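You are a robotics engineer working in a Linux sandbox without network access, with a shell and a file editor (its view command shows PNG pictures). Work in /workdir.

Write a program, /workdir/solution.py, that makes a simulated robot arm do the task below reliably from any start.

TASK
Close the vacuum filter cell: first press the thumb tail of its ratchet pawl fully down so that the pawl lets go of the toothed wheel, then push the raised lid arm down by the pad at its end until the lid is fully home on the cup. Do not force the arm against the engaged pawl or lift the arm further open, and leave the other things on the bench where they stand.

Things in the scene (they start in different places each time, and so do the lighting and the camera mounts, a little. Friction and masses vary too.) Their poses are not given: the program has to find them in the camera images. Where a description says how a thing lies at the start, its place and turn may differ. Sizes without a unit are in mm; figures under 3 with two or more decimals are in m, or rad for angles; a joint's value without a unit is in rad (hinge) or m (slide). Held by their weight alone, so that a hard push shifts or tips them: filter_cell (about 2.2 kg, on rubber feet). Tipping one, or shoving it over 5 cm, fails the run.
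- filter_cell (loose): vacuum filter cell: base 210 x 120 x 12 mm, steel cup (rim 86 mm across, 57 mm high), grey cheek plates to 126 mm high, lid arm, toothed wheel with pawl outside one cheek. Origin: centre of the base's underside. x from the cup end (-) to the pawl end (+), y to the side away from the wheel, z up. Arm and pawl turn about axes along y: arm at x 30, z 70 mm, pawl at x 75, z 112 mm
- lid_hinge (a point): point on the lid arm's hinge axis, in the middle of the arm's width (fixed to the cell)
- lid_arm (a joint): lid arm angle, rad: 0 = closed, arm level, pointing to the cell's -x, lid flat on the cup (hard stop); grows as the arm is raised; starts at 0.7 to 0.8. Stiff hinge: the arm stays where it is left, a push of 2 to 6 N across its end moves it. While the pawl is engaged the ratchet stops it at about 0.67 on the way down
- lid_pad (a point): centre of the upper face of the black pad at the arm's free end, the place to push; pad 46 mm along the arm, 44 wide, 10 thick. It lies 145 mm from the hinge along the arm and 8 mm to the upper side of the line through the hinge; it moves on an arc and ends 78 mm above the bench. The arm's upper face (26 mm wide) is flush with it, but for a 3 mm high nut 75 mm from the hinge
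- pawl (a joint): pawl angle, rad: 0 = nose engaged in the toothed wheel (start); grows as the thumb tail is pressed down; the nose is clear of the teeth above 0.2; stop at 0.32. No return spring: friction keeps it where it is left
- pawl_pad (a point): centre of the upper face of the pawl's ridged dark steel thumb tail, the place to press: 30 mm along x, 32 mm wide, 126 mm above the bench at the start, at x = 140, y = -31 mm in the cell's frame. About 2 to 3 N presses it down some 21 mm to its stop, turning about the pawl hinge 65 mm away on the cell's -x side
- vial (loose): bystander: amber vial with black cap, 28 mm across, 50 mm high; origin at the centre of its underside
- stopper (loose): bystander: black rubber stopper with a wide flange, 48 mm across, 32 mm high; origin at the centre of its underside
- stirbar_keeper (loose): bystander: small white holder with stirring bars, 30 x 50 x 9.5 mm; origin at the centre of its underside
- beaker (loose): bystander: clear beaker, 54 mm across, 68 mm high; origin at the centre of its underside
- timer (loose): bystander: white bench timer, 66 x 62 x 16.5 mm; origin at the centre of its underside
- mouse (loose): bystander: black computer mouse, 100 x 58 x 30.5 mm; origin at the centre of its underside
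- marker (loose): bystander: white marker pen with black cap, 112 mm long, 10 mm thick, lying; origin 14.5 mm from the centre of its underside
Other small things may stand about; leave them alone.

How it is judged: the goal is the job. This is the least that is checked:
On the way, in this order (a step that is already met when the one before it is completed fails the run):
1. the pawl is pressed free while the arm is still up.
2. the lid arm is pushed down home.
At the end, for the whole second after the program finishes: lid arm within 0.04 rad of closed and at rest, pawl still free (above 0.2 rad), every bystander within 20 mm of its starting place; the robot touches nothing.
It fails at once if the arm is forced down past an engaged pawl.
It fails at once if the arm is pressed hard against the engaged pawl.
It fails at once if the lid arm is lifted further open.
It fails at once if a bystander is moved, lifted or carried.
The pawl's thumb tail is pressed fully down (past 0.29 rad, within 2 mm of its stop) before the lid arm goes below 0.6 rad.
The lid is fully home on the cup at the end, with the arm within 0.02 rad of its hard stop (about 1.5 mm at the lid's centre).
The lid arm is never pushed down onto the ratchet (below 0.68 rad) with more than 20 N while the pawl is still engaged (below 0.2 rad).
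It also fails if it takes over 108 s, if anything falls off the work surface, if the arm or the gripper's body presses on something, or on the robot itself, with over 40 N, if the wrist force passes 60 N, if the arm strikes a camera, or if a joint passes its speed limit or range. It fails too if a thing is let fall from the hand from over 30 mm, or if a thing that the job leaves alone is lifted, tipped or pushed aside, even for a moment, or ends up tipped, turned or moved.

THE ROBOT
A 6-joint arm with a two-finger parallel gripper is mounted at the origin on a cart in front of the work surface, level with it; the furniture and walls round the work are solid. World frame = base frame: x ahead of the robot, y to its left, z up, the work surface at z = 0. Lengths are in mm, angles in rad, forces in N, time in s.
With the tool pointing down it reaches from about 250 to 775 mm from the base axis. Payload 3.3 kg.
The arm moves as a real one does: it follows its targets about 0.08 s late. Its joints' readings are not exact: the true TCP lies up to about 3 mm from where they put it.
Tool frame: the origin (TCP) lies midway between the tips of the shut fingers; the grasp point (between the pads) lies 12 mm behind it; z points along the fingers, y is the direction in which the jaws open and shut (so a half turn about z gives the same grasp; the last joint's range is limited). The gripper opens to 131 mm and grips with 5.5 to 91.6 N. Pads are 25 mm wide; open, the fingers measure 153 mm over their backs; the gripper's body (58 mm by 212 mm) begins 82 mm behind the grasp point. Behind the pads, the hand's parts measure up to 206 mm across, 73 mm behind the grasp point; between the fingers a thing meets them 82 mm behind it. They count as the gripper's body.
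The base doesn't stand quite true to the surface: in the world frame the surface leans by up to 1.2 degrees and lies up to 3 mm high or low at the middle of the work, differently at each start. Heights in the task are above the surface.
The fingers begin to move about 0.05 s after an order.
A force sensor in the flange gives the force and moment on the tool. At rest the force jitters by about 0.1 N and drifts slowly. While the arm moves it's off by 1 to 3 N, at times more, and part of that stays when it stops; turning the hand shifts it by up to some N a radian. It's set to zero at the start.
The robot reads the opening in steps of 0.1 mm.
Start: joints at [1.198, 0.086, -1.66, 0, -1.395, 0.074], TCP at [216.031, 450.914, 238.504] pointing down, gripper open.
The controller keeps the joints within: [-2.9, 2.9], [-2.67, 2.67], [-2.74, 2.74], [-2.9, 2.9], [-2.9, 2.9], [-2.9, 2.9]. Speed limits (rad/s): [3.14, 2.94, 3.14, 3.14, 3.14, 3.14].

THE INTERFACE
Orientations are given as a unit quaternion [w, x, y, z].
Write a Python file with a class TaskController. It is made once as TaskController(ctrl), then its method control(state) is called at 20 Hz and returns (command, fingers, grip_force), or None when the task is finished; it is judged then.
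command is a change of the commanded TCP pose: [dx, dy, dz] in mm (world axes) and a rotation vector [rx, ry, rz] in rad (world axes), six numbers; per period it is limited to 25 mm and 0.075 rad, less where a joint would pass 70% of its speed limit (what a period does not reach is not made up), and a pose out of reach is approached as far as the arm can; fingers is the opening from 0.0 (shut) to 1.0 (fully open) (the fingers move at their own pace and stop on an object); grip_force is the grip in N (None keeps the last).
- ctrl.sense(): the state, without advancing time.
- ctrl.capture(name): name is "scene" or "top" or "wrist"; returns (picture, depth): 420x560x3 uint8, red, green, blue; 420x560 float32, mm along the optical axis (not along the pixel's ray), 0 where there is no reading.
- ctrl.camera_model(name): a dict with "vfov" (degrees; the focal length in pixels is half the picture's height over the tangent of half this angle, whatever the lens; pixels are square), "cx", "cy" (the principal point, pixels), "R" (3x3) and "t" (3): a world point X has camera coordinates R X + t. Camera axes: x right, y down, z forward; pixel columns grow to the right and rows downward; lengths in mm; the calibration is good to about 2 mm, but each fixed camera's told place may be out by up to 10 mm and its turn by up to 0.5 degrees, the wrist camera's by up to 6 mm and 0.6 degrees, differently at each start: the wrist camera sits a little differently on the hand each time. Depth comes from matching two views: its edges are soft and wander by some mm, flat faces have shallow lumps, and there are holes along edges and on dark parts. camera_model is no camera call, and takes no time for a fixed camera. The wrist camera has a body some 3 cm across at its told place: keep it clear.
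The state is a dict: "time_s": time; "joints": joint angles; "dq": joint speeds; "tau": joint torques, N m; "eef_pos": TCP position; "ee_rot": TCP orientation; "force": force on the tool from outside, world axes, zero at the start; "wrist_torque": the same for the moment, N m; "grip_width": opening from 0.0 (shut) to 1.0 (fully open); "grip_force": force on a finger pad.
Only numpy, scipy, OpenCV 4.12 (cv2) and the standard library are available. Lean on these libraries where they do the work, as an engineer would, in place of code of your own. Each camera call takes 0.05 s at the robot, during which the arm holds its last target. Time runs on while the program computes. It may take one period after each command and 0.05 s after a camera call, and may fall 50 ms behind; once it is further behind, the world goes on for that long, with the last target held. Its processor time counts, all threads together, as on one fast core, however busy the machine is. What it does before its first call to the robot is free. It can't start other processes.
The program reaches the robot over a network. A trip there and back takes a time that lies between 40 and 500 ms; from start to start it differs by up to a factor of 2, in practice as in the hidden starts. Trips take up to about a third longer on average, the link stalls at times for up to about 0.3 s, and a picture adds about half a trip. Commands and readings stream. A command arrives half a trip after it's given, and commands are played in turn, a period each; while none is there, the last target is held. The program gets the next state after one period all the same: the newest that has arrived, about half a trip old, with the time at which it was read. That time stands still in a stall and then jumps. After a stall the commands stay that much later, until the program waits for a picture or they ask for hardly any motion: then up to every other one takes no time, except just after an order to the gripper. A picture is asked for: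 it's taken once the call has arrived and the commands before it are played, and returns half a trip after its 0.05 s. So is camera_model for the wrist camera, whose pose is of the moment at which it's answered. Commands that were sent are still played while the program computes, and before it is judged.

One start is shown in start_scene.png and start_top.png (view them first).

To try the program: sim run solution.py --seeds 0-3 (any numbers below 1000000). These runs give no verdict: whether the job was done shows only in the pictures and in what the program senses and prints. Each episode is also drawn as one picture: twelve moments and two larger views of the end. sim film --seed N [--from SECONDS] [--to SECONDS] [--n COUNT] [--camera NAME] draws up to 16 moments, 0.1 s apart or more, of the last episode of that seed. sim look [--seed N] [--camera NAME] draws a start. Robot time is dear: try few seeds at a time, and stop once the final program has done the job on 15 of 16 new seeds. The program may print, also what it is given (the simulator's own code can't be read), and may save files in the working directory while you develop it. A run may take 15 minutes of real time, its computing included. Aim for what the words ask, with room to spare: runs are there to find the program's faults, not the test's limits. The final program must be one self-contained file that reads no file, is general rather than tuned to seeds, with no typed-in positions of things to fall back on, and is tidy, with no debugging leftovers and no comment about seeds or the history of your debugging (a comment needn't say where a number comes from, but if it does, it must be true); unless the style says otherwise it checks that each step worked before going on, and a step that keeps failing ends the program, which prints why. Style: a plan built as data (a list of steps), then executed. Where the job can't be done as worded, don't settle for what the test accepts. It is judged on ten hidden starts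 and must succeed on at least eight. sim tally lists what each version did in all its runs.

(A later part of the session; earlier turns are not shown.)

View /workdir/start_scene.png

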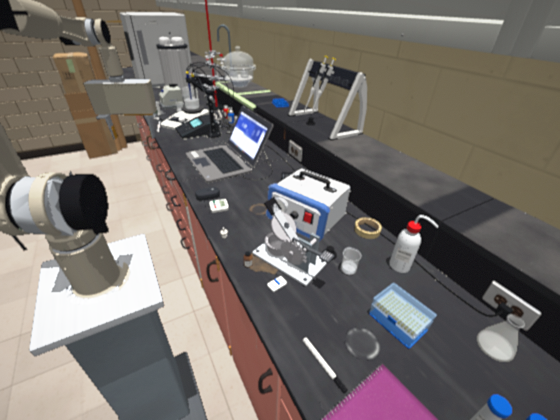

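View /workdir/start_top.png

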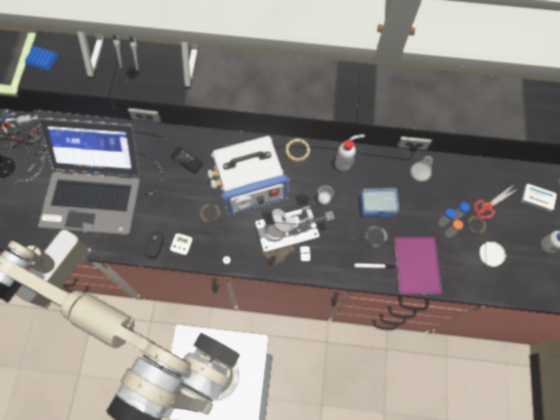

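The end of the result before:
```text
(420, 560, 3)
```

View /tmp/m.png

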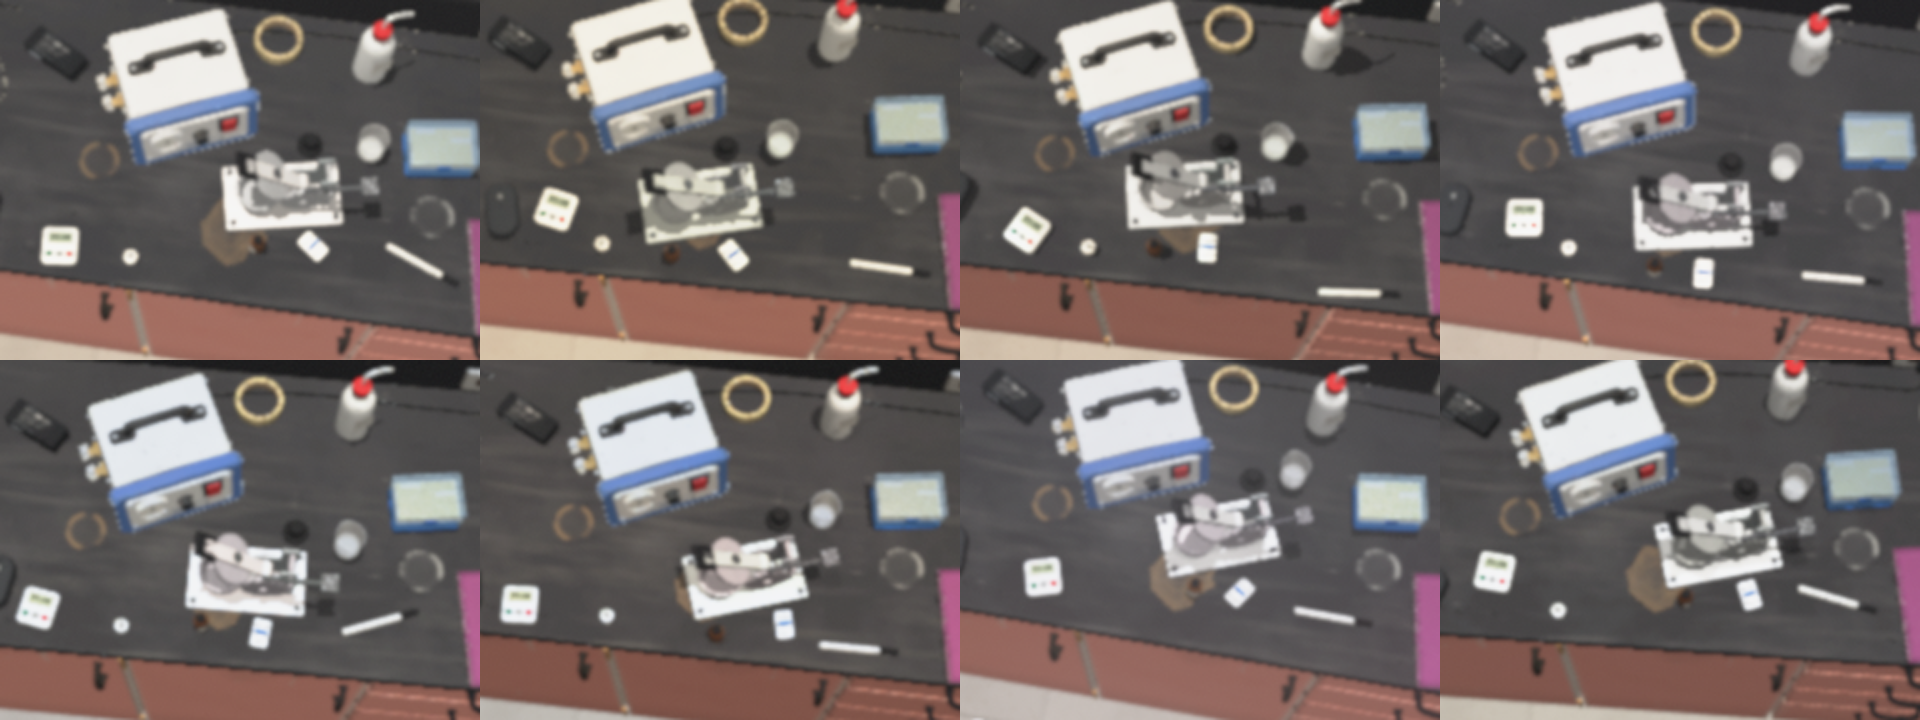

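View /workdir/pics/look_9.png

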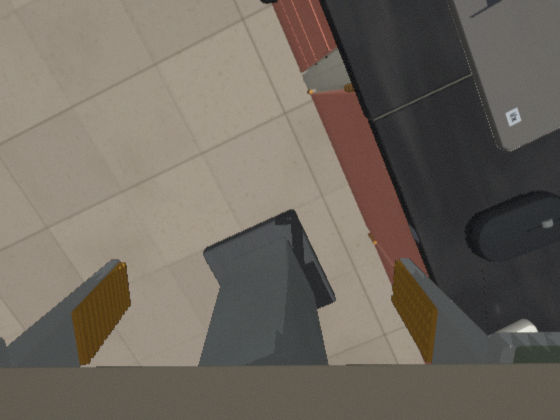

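```bash
cd /workdir; mkdir -p dev; cat > dev/probe0.py <<'E'
import numpy as np, pickle, time
class TaskController:
    def __init__(s, ctrl):
        s.c=ctrl
    def control(s, st):
        d={'st':st}
        print(st)
        for n in ('scene','top','wrist'):
            d[n]=(s.c.capture(n), s.c.camera_model(n))
            print(n,d[n][1], s.c.sense()['time_s'])
        pickle.dump(d,open('/workdir/dev/p0_%d.pkl'%(time.time()*10),'wb'))
        return None
E
sim run dev/probe0.py --seeds 0-1; ls dev
```

```text
seed 0: ran (4.57 s)
  peaks (forces smoothed over 0.04 s; joint_speed as a share of its limit): {'wrist_N': 0.03, 'joint_speed': 0.0}
  printed:
    {'time_s': 0.0, 'joints': array([ 1.19798917e+00,  8.64950993e-02, -1.66076541e+00,  1.19849206e-04,
           -1.39519627e+00,  7.39679861e-02]), 'dq': array([ 1.51819754e-03, -8.35819553e-04, -2.91750498e-03, -1.17173976e-03,
           -2.35011537e-03,  3.65970809e-06]), 'tau': array([-5.88773840e-02, -2.89649562e+01,  2.29782055e+01, -9.96469550e-01,
           -3.10079903e-02,  2.79626648e-03]), 'eef_pos': array([215.91864394, 450.72466436, 238.08503591]), 'ee_rot': array([ 2.09167423e-04,  8.46190913e-01,  5.32879675e-01, -3.82635007e-04]), 'force': array([0., 0., 0.]), 'wrist_torque': array([-6.27189659e-05, -8.82475888e-04,  5.33818842e-04]), 'grip_force': 0.0, 'grip_width': 0.9998932764140877}
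    scene {'vfov': 71.53093653466776, 'cx': 279.3837281065952, 'cy': 210.10139280103, 'R': array([[ 0.87185081, -0.48848195, -0.03551836],
           [-0.30840988, -0.49122376, -0.81460577],
           [ 0.38047276,  0.72116891, -0.57892649]]), 't': array([-518.05796151,  211.70257176,  864.63706891])} 0.6
    top {'vfov': 44.018954545107, 'cx': 271.0801193902178, 'cy': 208.7505692270853, 'R': array([[ 0.13692432, -0.99053405, -0.0096969 ],
           [-0.92689729, -0.12466206, -0.35400676],
           [ 0.34944691,  0.05746016, -0.93519259]]), 't': array([-167.49456687,  553.64683696, 1732.67160056])} 1.5667
    wrist {'vfov': 55.72737622208113, 'cx': 279.51087580474075, 'cy': 212.73865134873793, 'R': array([[ 9.02011350e-01, -4.31712283e-01,  1.67020694e-04],
           [-4.14693347e-01, -8.66344625e-01,  2.78345862e-01],
           [-1.20020630e-01, -2.51140390e-01, -9.60480897e-01]]), 't': array([-12.71616449, 443.67291166, 568.86092149])} 3.0167
seed 1: ran (4.16 s)
  peaks (forces smoothed over 0.04 s; joint_speed as a share of its limit): {'wrist_N': 0.05, 'joint_speed': 0.0}
  printed:
    {'time_s': 0.0, 'joints': array([ 1.19801146e+00,  8.65007284e-02, -1.66078925e+00,  1.09524131e-04,
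           -1.39520006e+00,  7.40072605e-02]), 'dq': array([-0.00064551,  0.00041286, -0.00246255, -0.00085455,  0.0025554 ,
            0.0025789 ]), 'tau': array([-3.72928915e-01, -2.21837992e+01,  1.91580168e+01, -1.03540100e+00,
            3.73761697e-02,  6.59582096e-03]), 'eef_pos': array([215.90761888, 450.71725966, 238.07167109]), 'ee_rot': array([ 2.23142816e-04,  8.46194950e-01,  5.32873252e-01, -3.92983061e-04]), 'force': array([0., 0., 0.]), 'wrist_torque': array([0.0102284 , 0.00681854, 0.00385417]), 'grip_force': 0.0, 'grip_width': 0.9998932764140877}
    scene {'vfov': 71.53093653466776, 'cx': 279.3837281065952, 'cy': 210.10139280103, 'R': array([[ 0.87147391, -0.4901556 , -0.01675435],
           [-0.30191075, -0.50923513, -0.80593392],
           [ 0.38650112,  0.70740871, -0.59176837]]), 't': array([-542.81635642,  221.30447211,  836.35566756])} 0.525
    top {'vfov': 44.018954545107, 'cx': 271.0801193902178, 'cy': 208.7505692270853, 'R': array([[ 0.10794342, -0.99406406, -0.01359673],
           [-0.94196852, -0.09789434, -0.32111059],
           [ 0.31787346,  0.04746946, -0.94694409]]), 't': array([-152.79611359,  522.33546487, 1741.91511951])} 1.3167
    wrist {'vfov': 55.72737622208113, 'cx': 279.51087580474075, 'cy': 212.73865134873793, 'R': array([[ 9.02014269e-01, -4.31706187e-01,  1.62549531e-04],
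           [-4.14685970e-01, -8.66347131e-01,  2.78349053e-01],
           [-1.20024184e-01, -2.51142225e-01, -9.60479973e-01]]), 't': array([-12.72080924, 443.66812057, 568.85694895])} 2.6083
2 run
p0_17992192003.pkl
p0_17992192005.pkl
probe0.py
```

```bash
cd /workdir; cat > dev/u.py <<'E'
import numpy as np, cv2, pickle, glob
from scipy.spatial.transform import Rotation as Rot
def cloud(depth,m):
    h,w=depth.shape; f=h/2/np.tan(np.radians(m['vfov'])/2)
    v,u=np.mgrid[:h,:w]
    P=np.dstack([(u-m['cx'])/f*depth,(v-m['cy'])/f*depth,depth])
    return (P-m['t'])@m['R']
def ortho(P,val,ok,x0,x1,y0,y1,res):
    H=int((x1-x0)/res);W=int((y1-y0)/res)
    out=np.zeros((H,W,3),np.uint8)
    p=P[ok];c=val[ok];o=np.argsort(p[:,2]);p=p[o];c=c[o]
    r=((x1-p[:,0])/res).astype(int);q=((y1-p[:,1])/res).astype(int)
    k=(r>=0)&(r<H)&(q>=0)&(q<W)
    out[r[k],q[k]]=c[k];return out
def zc(P,lo=-10,hi=220):
    return cv2.applyColorMap(np.clip((P[...,2]-lo)/(hi-lo)*255,0,255).astype(np.uint8),cv2.COLORMAP_TURBO)
E
cd dev; python3 -c "
from u import *
d=pickle.load(open(sorted(glob.glob('p0*'))[0],'rb'))
st=d['st'];R=Rot.from_quat(st['ee_rot'],scalar_first=True).as_matrix()
m=d['wrist'][1];print(R);print('cam in tool',R.T@(-m['R'].T@m['t']-st['eef_pos']));print(R.T@m['R'].T)
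rows=[]
for n,box in (('top',(130,310,170,410)),('scene',(150,330,170,410))):
  (im,dp),m=d[n];P=cloud(dp,m);print(n,-m['R'].T@m['t'])
  z=zc(P);z[dp==0]=0
  a,b,c,e=box
  rows.append(np.hstack([cv2.resize(i[a:b,c:e],None,fx=4,fy=4,interpolation=cv2.INTER_NEAREST) for i in (im[...,::-1],z)]))
  if n=='top': print(P[230,305],P[222,355],P[240,290])
cv2.imwrite('/tmp/m.png',np.vstack(rows))
"
```

View /tmp/m.png

```text
[[ 4.32091886e-01  9.01829485e-01 -4.27266888e-04]
 [ 9.01829134e-01 -4.32092095e-01 -7.96464971e-04]
 [-9.02894239e-04 -4.11756763e-05 -9.99999592e-01]]
cam in tool [  84.55151506   12.43388954 -184.88843078]
[[ 4.27683273e-04 -9.60730845e-01 -2.77481639e-01]
 [ 9.99999888e-01  3.54251355e-04  3.14770455e-04]
 [-2.04111438e-04 -2.77481743e-01  9.60730889e-01]]
top [ -45.19168324 -183.44321655 1815.14615715]
[ 492.02803125 -223.65646248   12.55244636] [ 546.79292954 -403.28662834   -5.44063283] [ 453.4142227  -173.32741305   -2.84010502]
scene [ 216.61209187 -745.01374488  664.19107975]
```

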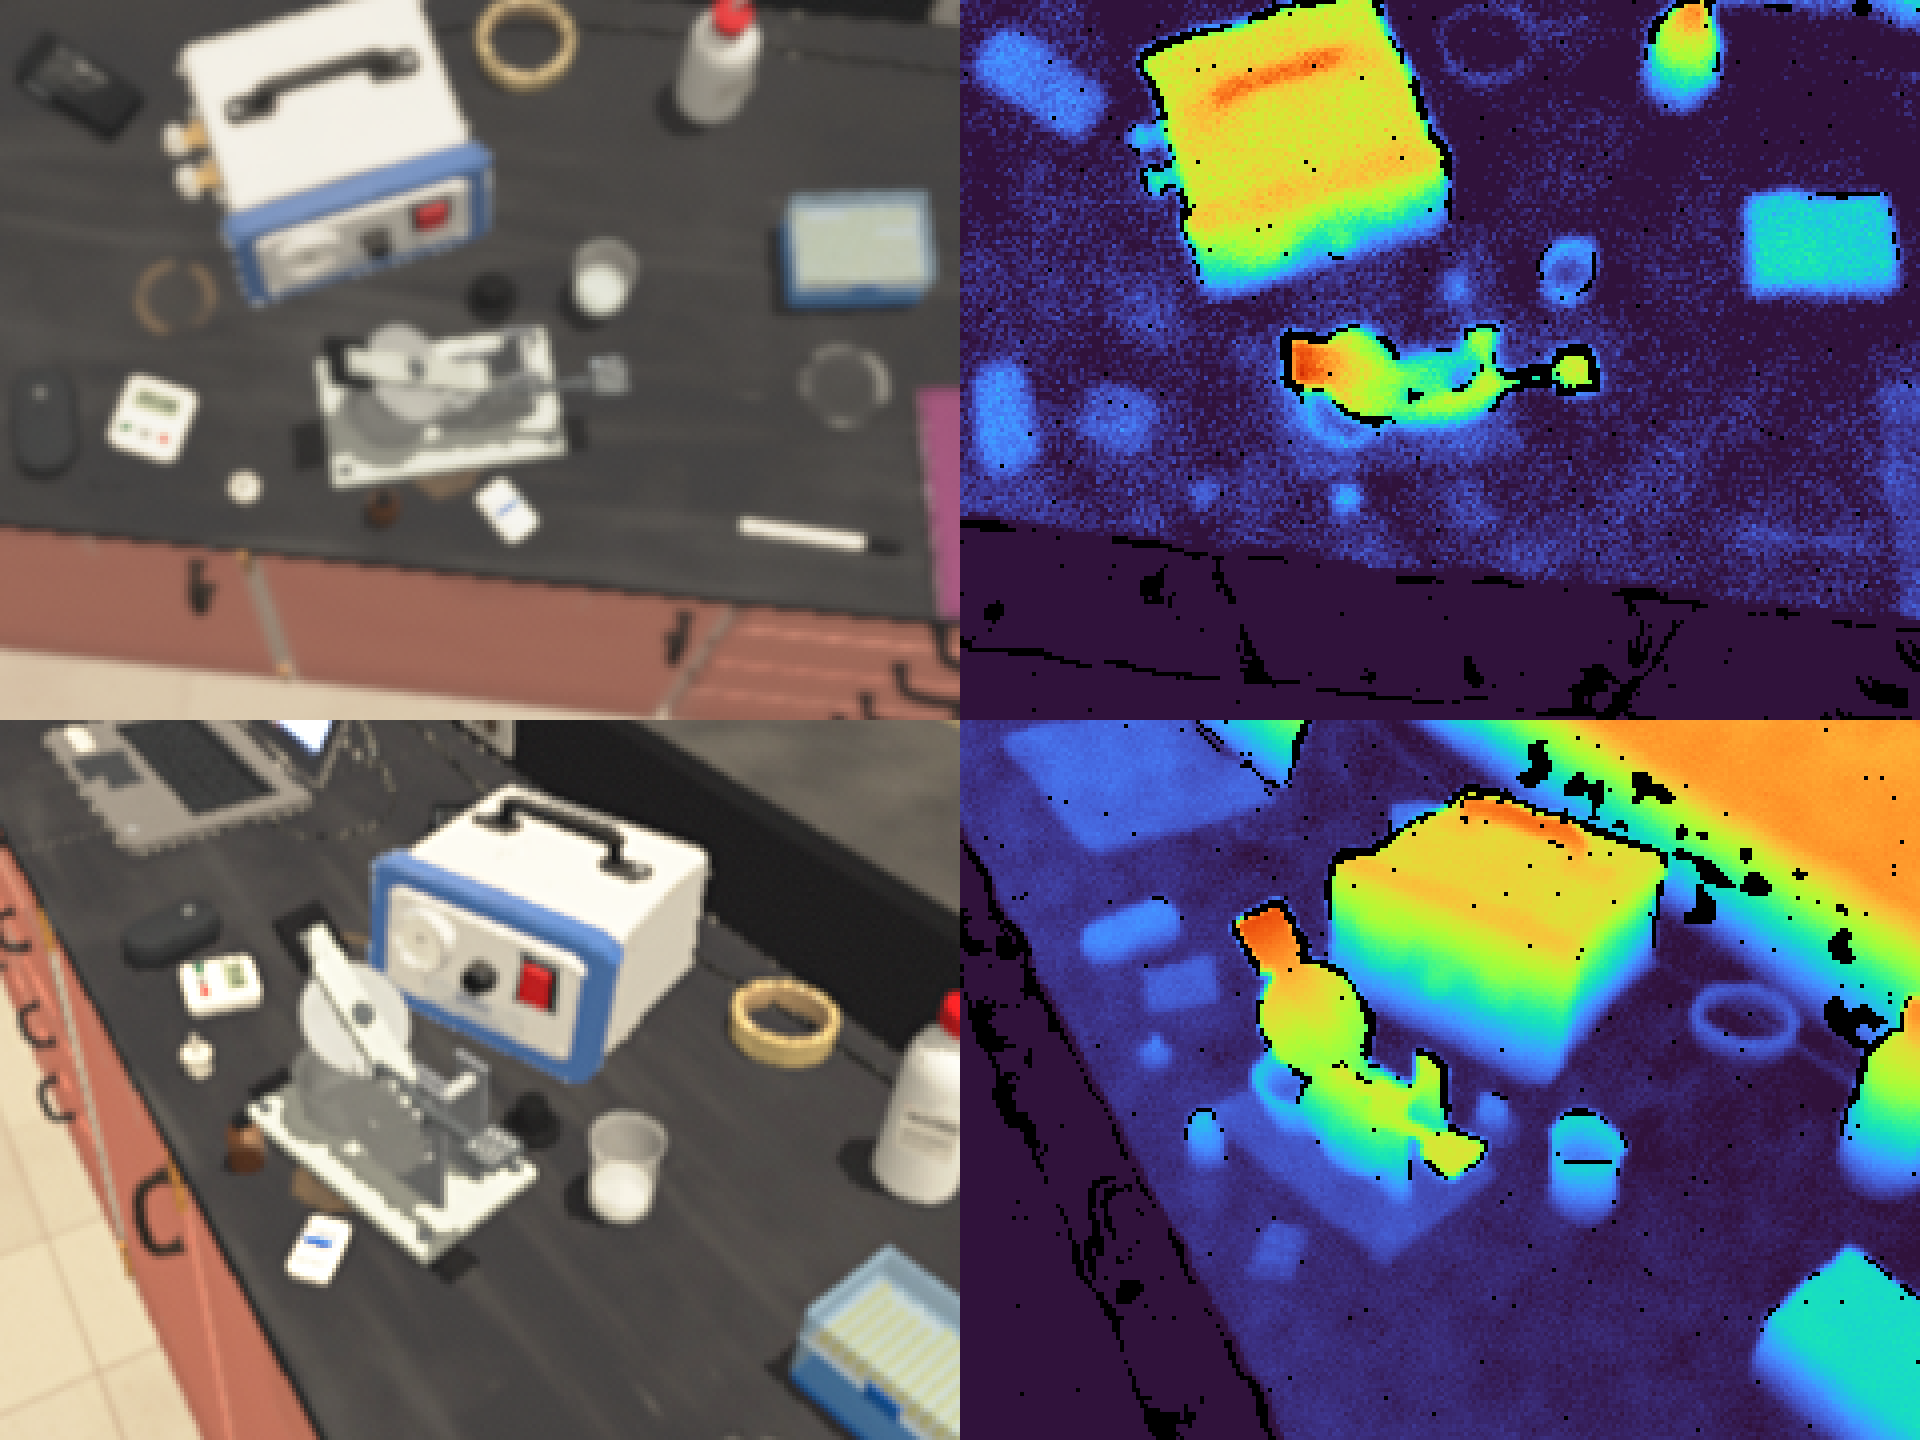

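```bash
cd /workdir/dev; cat > coarse.py <<'E'
from u import *
from scipy import ndimage
from scipy.spatial import cKDTree
import time
def grid(a,b,c,d,step):
    return np.stack(np.meshgrid(np.arange(a,b+1e-6,step),np.arange(c,d+1e-6,step)),-1).reshape(-1,2)
def armpt(s,y,n,a):
    return np.stack(np.broadcast_arrays(30-s*np.cos(a)+n*np.sin(a),y,70+s*np.sin(a)+n*np.cos(a)),-1)
def coarse(pts):
    res=4.; lo=np.array([100.,-800]); shape=(200,400)
    r=np.hypot(pts[:,0],pts[:,1])
    pts=pts[(pts[:,2]>-30)&(pts[:,2]<260)]
    ij=((pts[:,:2]-lo)/res).astype(int); ok=((ij>=0)&(ij<shape)).all(1)
    H=np.full(shape,-99.); np.maximum.at(H,tuple(ij[ok].T),pts[ok,2])
    known=H>-99
    d,idx=ndimage.distance_transform_edt(~known,return_indices=True)
    H=np.where(d<=1.5,H[tuple(idx)],np.nan)
    g=grid(60,160,-8,8,16);arm=armpt(g[:,0],g[:,1],8,.75)
    g=grid(132,148,-39,-23,8);pawl=np.c_[g,np.full(len(g),126)]
    g=grid(-95,95,-52,52,104); 
    base=np.array([[x,y,12] for x in range(-95,96,19) for y in (-54,54)])
    ring=np.array([[x,y,0] for x,y in [(-120,-30),(-120,0),(-120,30),(140,10),(140,-70),(175,-31),(175,0),(175,-60)]])
    parts=[arm,pawl,base,ring]
    M=np.vstack(parts); w=np.concatenate([np.full(len(p),1/len(p)) for p in parts])/4
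    pad=armpt(145,0,8,.75)
    c=np.argwhere(np.abs(H-pad[2])<12)*res+lo+res/2
    c=c[np.hypot(*c.T)<800]
    out=[]
    for yaw in np.radians(np.arange(0,360,3)):
        R=Rot.from_euler('z',yaw).as_matrix()[:2,:2]
        q=c[:,None]+(M[:,:2]-pad[:2])@R.T
        ij=np.clip(((q-lo)/res).astype(int),0,np.array(shape)-1)
        e=np.abs(H[ij[...,0],ij[...,1]]-M[:,2])
        s=np.where(np.isnan(e),.3,np.clip(1-(e/20)**2,0,1))@w
        k=s.argmax(); out.append((s[k],*(c[k]-R@pad[:2]),yaw))
    out=np.array(out); return out[out[:,0].argmax()],out,H,len(c)
if __name__=='__main__':
  for f in sorted(glob.glob('p0*')):
    d=pickle.load(open(f,'rb'))
    for names in (['top'],['scene'],['top','scene']):
        pts=np.vstack([cloud(d[n][0][1],d[n][1])[d[n][0][1]>0] for n in names])
        t=time.time();b,o,H,n=coarse(pts)
        far=np.abs((o[:,3]-b[3]+np.pi)%(2*np.pi)-np.pi)>.5
        print(names,b.round(2),o[far,0].max().round(2),n,time.time()-t)
  z=zc(np.nan_to_num(H,nan=-99)[::-1,::-1,None].repeat(3,2));cv2.imwrite('/tmp/m.png',cv2.resize(z,None,fx=4,fy=4,interpolation=0))
E
python3 coarse.py
```

View /tmp/m.png

```text
['top'] [   0.65  487.83 -125.18    5.03] 0.58 135 0.038871049880981445
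['scene'] [   0.8   492.69 -139.1     4.92] 0.57 156 0.038556814193725586
['top', 'scene'] [   0.87  492.28 -142.23    4.97] 0.57 226 0.054726362228393555
['top'] [   0.74  561.05 -243.77    4.87] 0.57 241 0.05102109909057617
['scene'] [   0.78  553.38 -244.25    4.82] 0.53 309 0.05929398536682129
['top', 'scene'] [   0.85  553.38 -248.25    4.82] 0.59 315 0.06764006614685059
```

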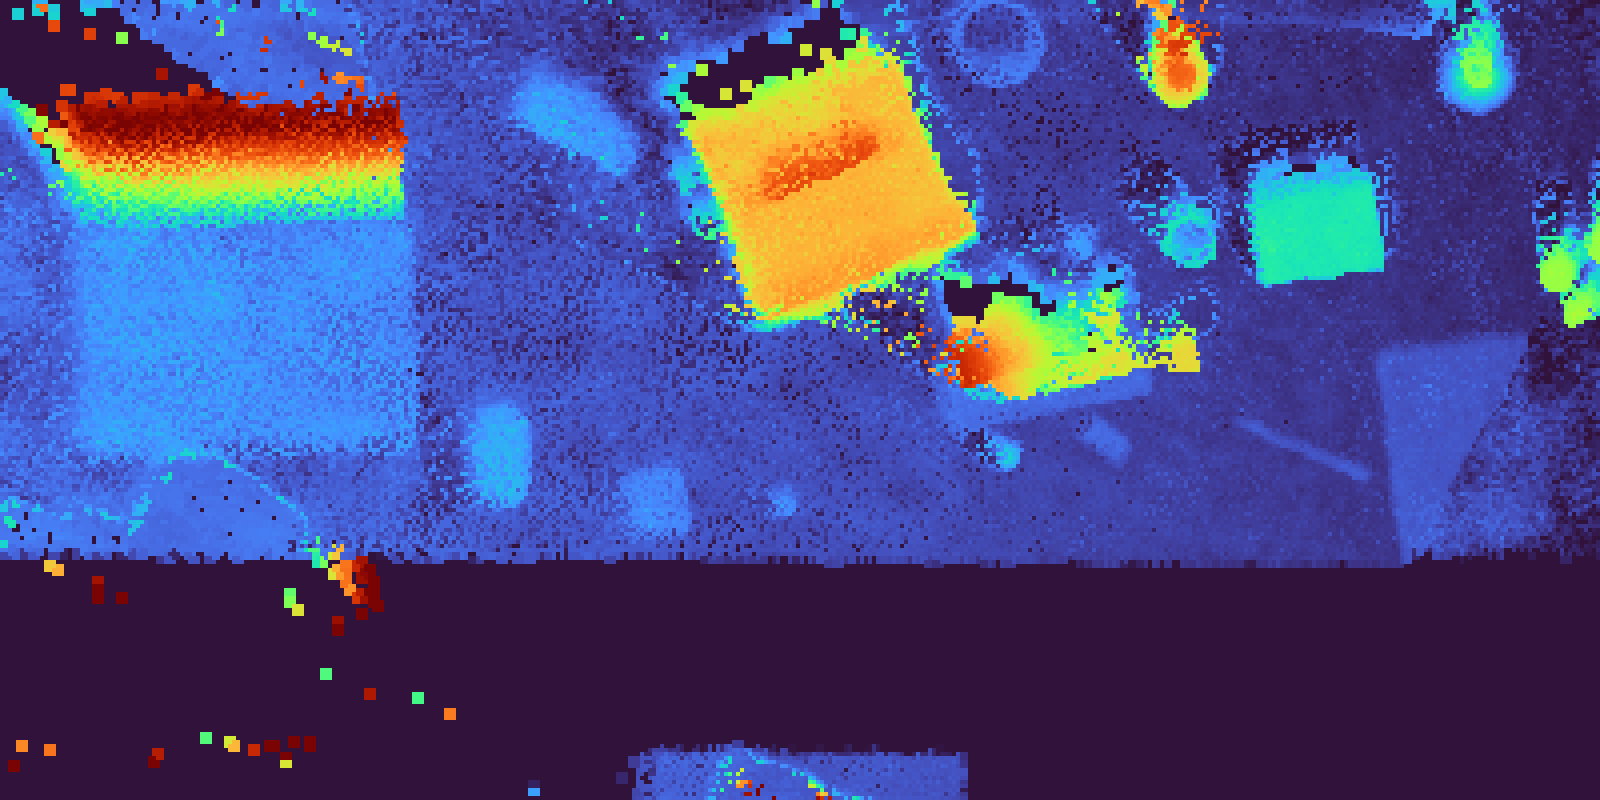

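```bash
cd /workdir/dev; (cat u.py; sed -n '2,/^if __name__/p' coarse.py | head -n -1; cat <<'E'
class TaskController:
    def __init__(s, ctrl):
        s.c=ctrl; s.g=s.run(); s.f=1.0
    def control(s, st):
        s.st=st
        try: return next(s.g), s.f, 40.
        except StopIteration: return None
    def move(s,p,R,v=200):
        dp=p-s.p; dr=(R*s.R.inv()).as_rotvec()
        n=int(max(np.linalg.norm(dp)/v,np.linalg.norm(dr)/.6,.4)*1.57*20)
        u=np.diff((1-np.cos(np.linspace(0,np.pi,n+1)))/2)
        for k in u: yield np.r_[dp*k,dr*k]
        s.p=p;s.R=R
        for k in range(6): yield np.zeros(6)
    def run(s):
        st=s.st; s.p=st['eef_pos'].copy(); s.R=Rot.from_quat(st['ee_rot'],scalar_first=True)
        d={}
        for n in ('scene','top'): d[n]=(s.c.capture(n), s.c.camera_model(n))
        pts=np.vstack([cloud(d[n][0][1],d[n][1])[d[n][0][1]>0] for n in d])
        b=coarse(pts)[0]; print(b); d['b']=b
        C=Rot.from_euler('z',b[3]); o=np.r_[b[1:3],0]
        R=C*Rot.from_matrix([[0,1,0],[1,0,0],[0,0,-1]])
        yield from s.move(s.p+[0,0,60],s.R)
        for name,p,f in (('a',[25,-70,290],1),('b',[25,-70,290],0),('c',[25,-90,240],0),('d',[140,-31,175],0)):
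            s.f=f
            if name=='d': yield from s.move(o+C.apply([140,-31,240]),R)
            yield from s.move(o+C.apply(p),R)
            if name=='b':
                for k in range(30): yield np.zeros(6)
            d[name]=(s.c.capture('wrist'), s.c.camera_model('wrist'), s.c.sense())
            st=d[name][2]
            print(name,st['time_s'],st['eef_pos']-s.p,st['force'],st['joints'],st['grip_width'])
        pickle.dump(d,open('/workdir/dev/p1_%d.pkl'%b[1],'wb'))
E
) > probe1.py; cd ..; sim run dev/probe1.py --seeds 0-1; ls dev pics
```

```text
seed 0: ran (22.22 s, 0.12 s of it while the program computed)
  peaks (forces smoothed over 0.04 s; joint_speed as a share of its limit): {'wrist_N': 2.19, 'joint_speed': 0.2}
  printed:
    [   0.85427839  553.38407628 -248.25479287    4.81710874]
    a 10.6167 [0.0662374  0.10855095 0.44479685] [ 3.30919183 -2.64829227 -0.03283152] [-4.56989054e-01  2.27265735e-01 -1.38997969e+00  1.24135402e-04
     -1.52358879e+00 -5.61727541e-01] 0.9998932764140877
    b 14.5583 [0.05270742 0.10268132 0.41869902] [ 3.35864557 -2.88337696  0.04188551] [-4.57006184e-01  2.27289542e-01 -1.39000723e+00  1.19417935e-04
     -1.52358594e+00 -5.61736337e-01] 0.00384204909284952
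    c 16.8917 [-0.00785469  0.14928004  0.33318393] [ 3.34037038 -2.67490296 -0.16019415] [-4.76844444e-01  1.99249343e-01 -1.52963538e+00  5.48764002e-04
     -1.41213408e+00 -5.81371961e-01] 0.00384204909284952
    d 20.65 [-0.14290288  0.30852461  0.13149089] [ 3.75234364 -2.53342549  0.23306638] [-5.73192858e-01  5.35374098e-01 -1.23253559e+00  5.51677213e-04
     -1.37359624e+00 -6.78042584e-01] 0.00384204909284952
seed 1: ran (20.19 s, 0.11 s of it while the program computed)
  peaks (forces smoothed over 0.04 s; joint_speed as a share of its limit): {'wrist_N': 1.77, 'joint_speed': 0.18}
  printed:
    [   0.86701335  492.28343698 -142.23471576    4.97418837]
    a 9.2583 [0.08031909 0.08714621 0.44647068] [-2.52266765  0.08683839  0.30057226] [-3.25311204e-01 -9.78321705e-03 -1.64835549e+00  1.10768783e-04
     -1.50227752e+00 -5.87180785e-01] 0.9998932764140877
    b 12.9167 [0.1339748  0.25309914 0.40186883] [-2.87728191 -0.11937507  0.45093027] [-3.25318973e-01 -9.75609776e-03 -1.64836866e+00  6.23084271e-04
     -1.50226450e+00 -5.87204276e-01] 0.00384204909284952
    c 15.1417 [0.13337918 0.23463504 0.41311906] [-2.26423192 -0.25188071  0.15680802] [-3.49859248e-01 -3.41951061e-02 -1.77905706e+00  5.76995193e-04
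     -1.39596533e+00 -6.11799371e-01] 0.00384204909284952
    d 18.65 [-0.35595446 -0.0269555   0.33469154] [-2.56520057 -0.09353156  0.40655226] [-4.56327085e-01  3.07577643e-01 -1.53926685e+00  6.02762215e-04
     -1.29436771e+00 -7.17671277e-01] 0.00384204909284952
seed 0 drawn, picture: /workdir/pics/film_4_0.png
seed 1 drawn, picture: /workdir/pics/film_4_1.png
2 run
dev:
coarse.py
p0_17992192003.pkl
p0_17992192005.pkl
p1_492.pkl
p1_553.pkl
probe0.py
probe1.py
u.py

pics:
film_4_0.png
film_4_1.png
look_1.png
look_10.png
look_2.png
look_3.png
look_4.png
look_5.png
look_6.png
look_7.png
look_8.png
look_9.png
```

```bash
cd /workdir/dev; python3 -c "
from u import *
d=pickle.load(open('p1_553.pkl','rb'))
A=[];B=[]
for n in 'abcd':
  (im,dp),m,st=d[n];P=cloud(dp,m);z=zc(P,-10,300);z[dp==0]=0
  A.append(im[...,::-1]);B.append(z)
cv2.imwrite('/tmp/m.png',cv2.resize(np.vstack([np.hstack([A[i],B[i]]) for i in (0,2,3)]),None,fx=1.5,fy=1.5))
"
```

View /tmp/m.png

View /workdir/pics/film_4_0.png

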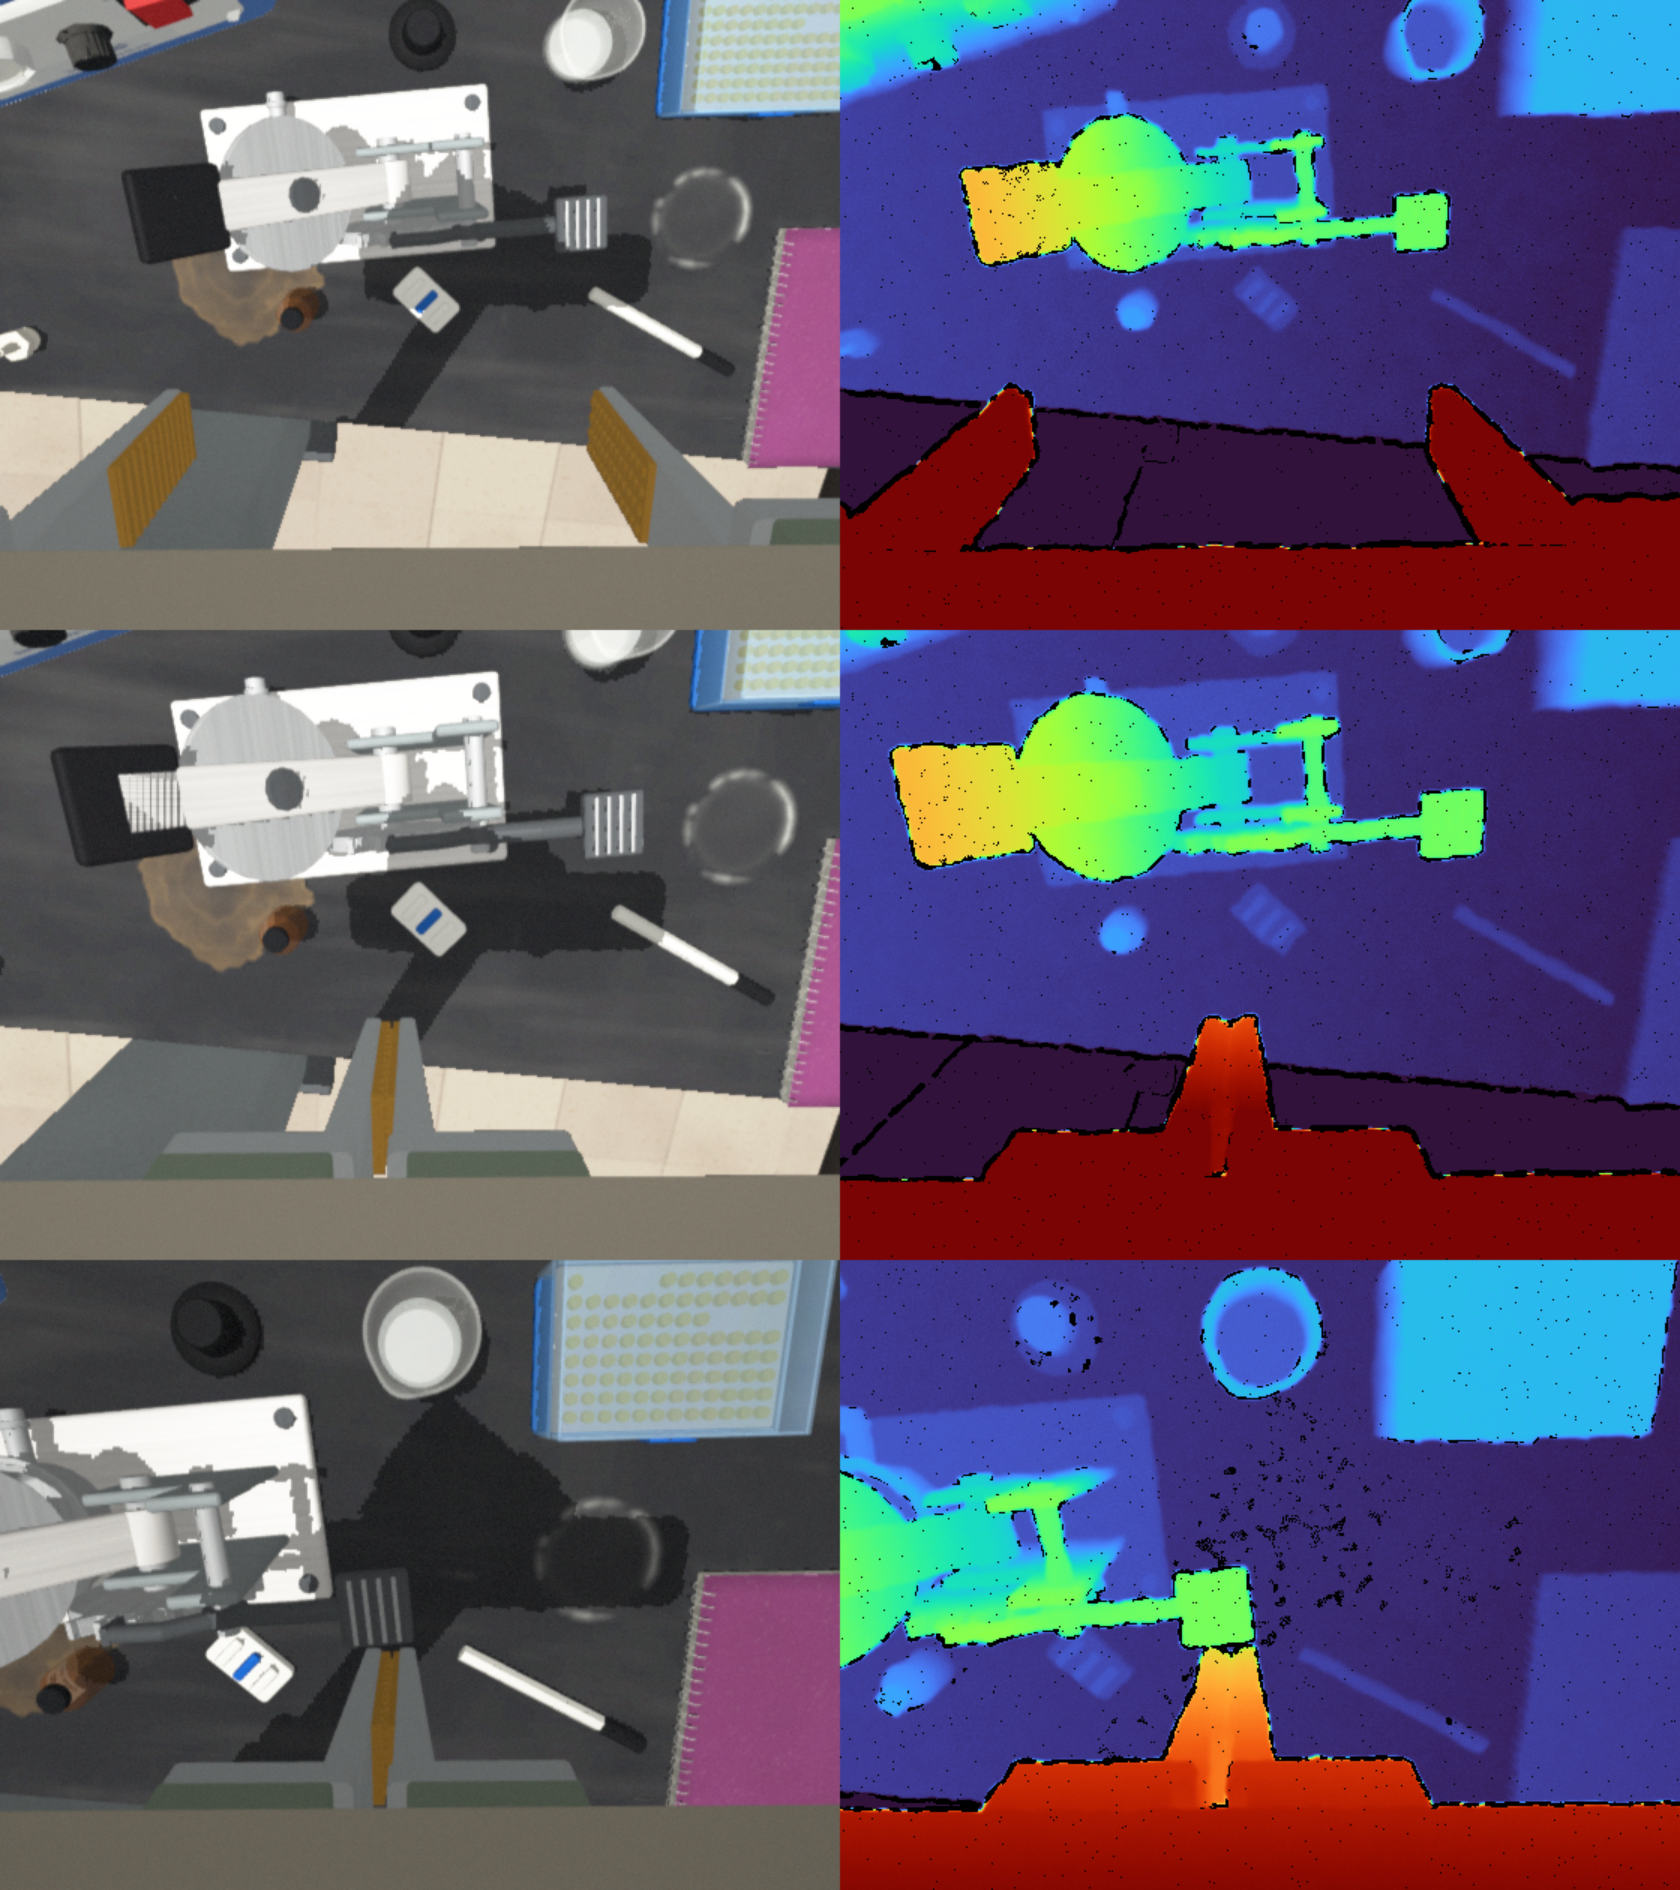

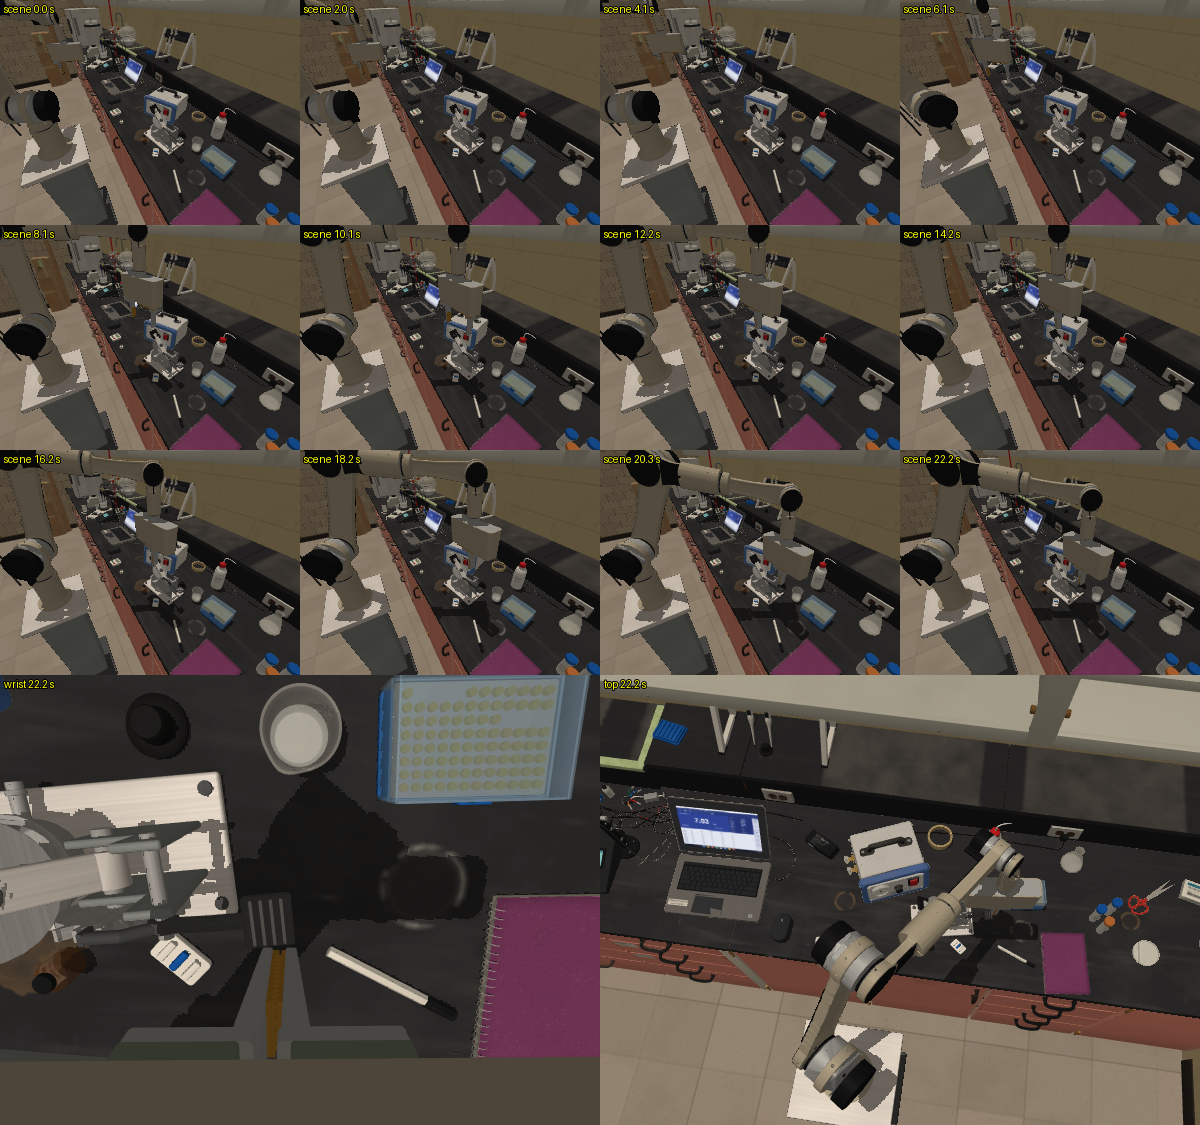

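```bash
cd /workdir/dev; cat > an.py <<'E'
from u import *
np.set_printoptions(precision=2,suppress=True,linewidth=160)
def plane(p,o):
    p=p[(np.abs(p[:,2])<35)&(np.hypot(*(p[:,:2]-o).T)<300)]
    A=np.c_[p[:,:2]-o,np.ones(len(p))];k=np.ones(len(p),bool)
    for th in (15,10,6,4,3,2,2,2):
        c=np.linalg.lstsq(A[k],p[k,2],rcond=None)[0];e=p[:,2]-A@c;k=np.abs(e)<th
    return np.degrees(c[:2]),c[2].round(2),k.mean().round(2),e[k].std().round(2)
ims=[]
for f in sorted(glob.glob('p1*')):
  d=pickle.load(open(f,'rb'));o=d['b'][1:3]
  for n in ['top','scene','a','c','d']:
    (im,dp),m=d[n][:2];P=cloud(dp,m);print(n,plane(P[dp>0],o))
  (im,dp),m,st=d['c'];P=cloud(dp,m);R=Rot.from_quat(st['ee_rot'],scalar_first=True)
  T=R.inv().apply(P[dp>0]-st['eef_pos']);T=T[(T[:,2]<15)]
  for z in range(8,-100,-4):
    s=T[(np.abs(T[:,2]-z)<2)&(abs(T[:,0])<40)]
    if len(s)>3: print(z,len(s),np.percentile(s[:,0],[2,50,98]),np.percentile(s[:,1],[1,50,99]))
  ims.append(np.hstack([cv2.resize(i[230:400,180:340],None,fx=5,fy=5,interpolation=0) for i in (im[...,::-1],cv2.applyColorMap(np.clip((dp-110)*2.4,0,255).astype(np.uint8),cv2.COLORMAP_TURBO))]))
  q=m['R']@st['eef_pos']+m['t'];print('tcp px',q[:2]/q[2]*210/np.tan(np.radians(m['vfov']/2))+[m['cx'],m['cy']],q[2])
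cv2.imwrite('/tmp/m.png',np.vstack(ims))
E
python3 an.py
```

View /tmp/m.png

```text
Traceback (most recent call last):
  File "/workdir/dev/an.py", line 13, in <module>
    (im,dp),m=d[n][:2];P=cloud(dp,m);print(n,plane(P[dp>0],o))
                                             ~~~~~^^^^^^^^^^^
  File "/workdir/dev/an.py", line 4, in plane
    p=p[(np.abs(p[:,2])<35)&(np.hypot(*(p[:,:2]-o).T)<300)]
                                        ~~~~~~~^~
TypeError: unsupported operand type(s) for -: 'float' and 'dict'
```

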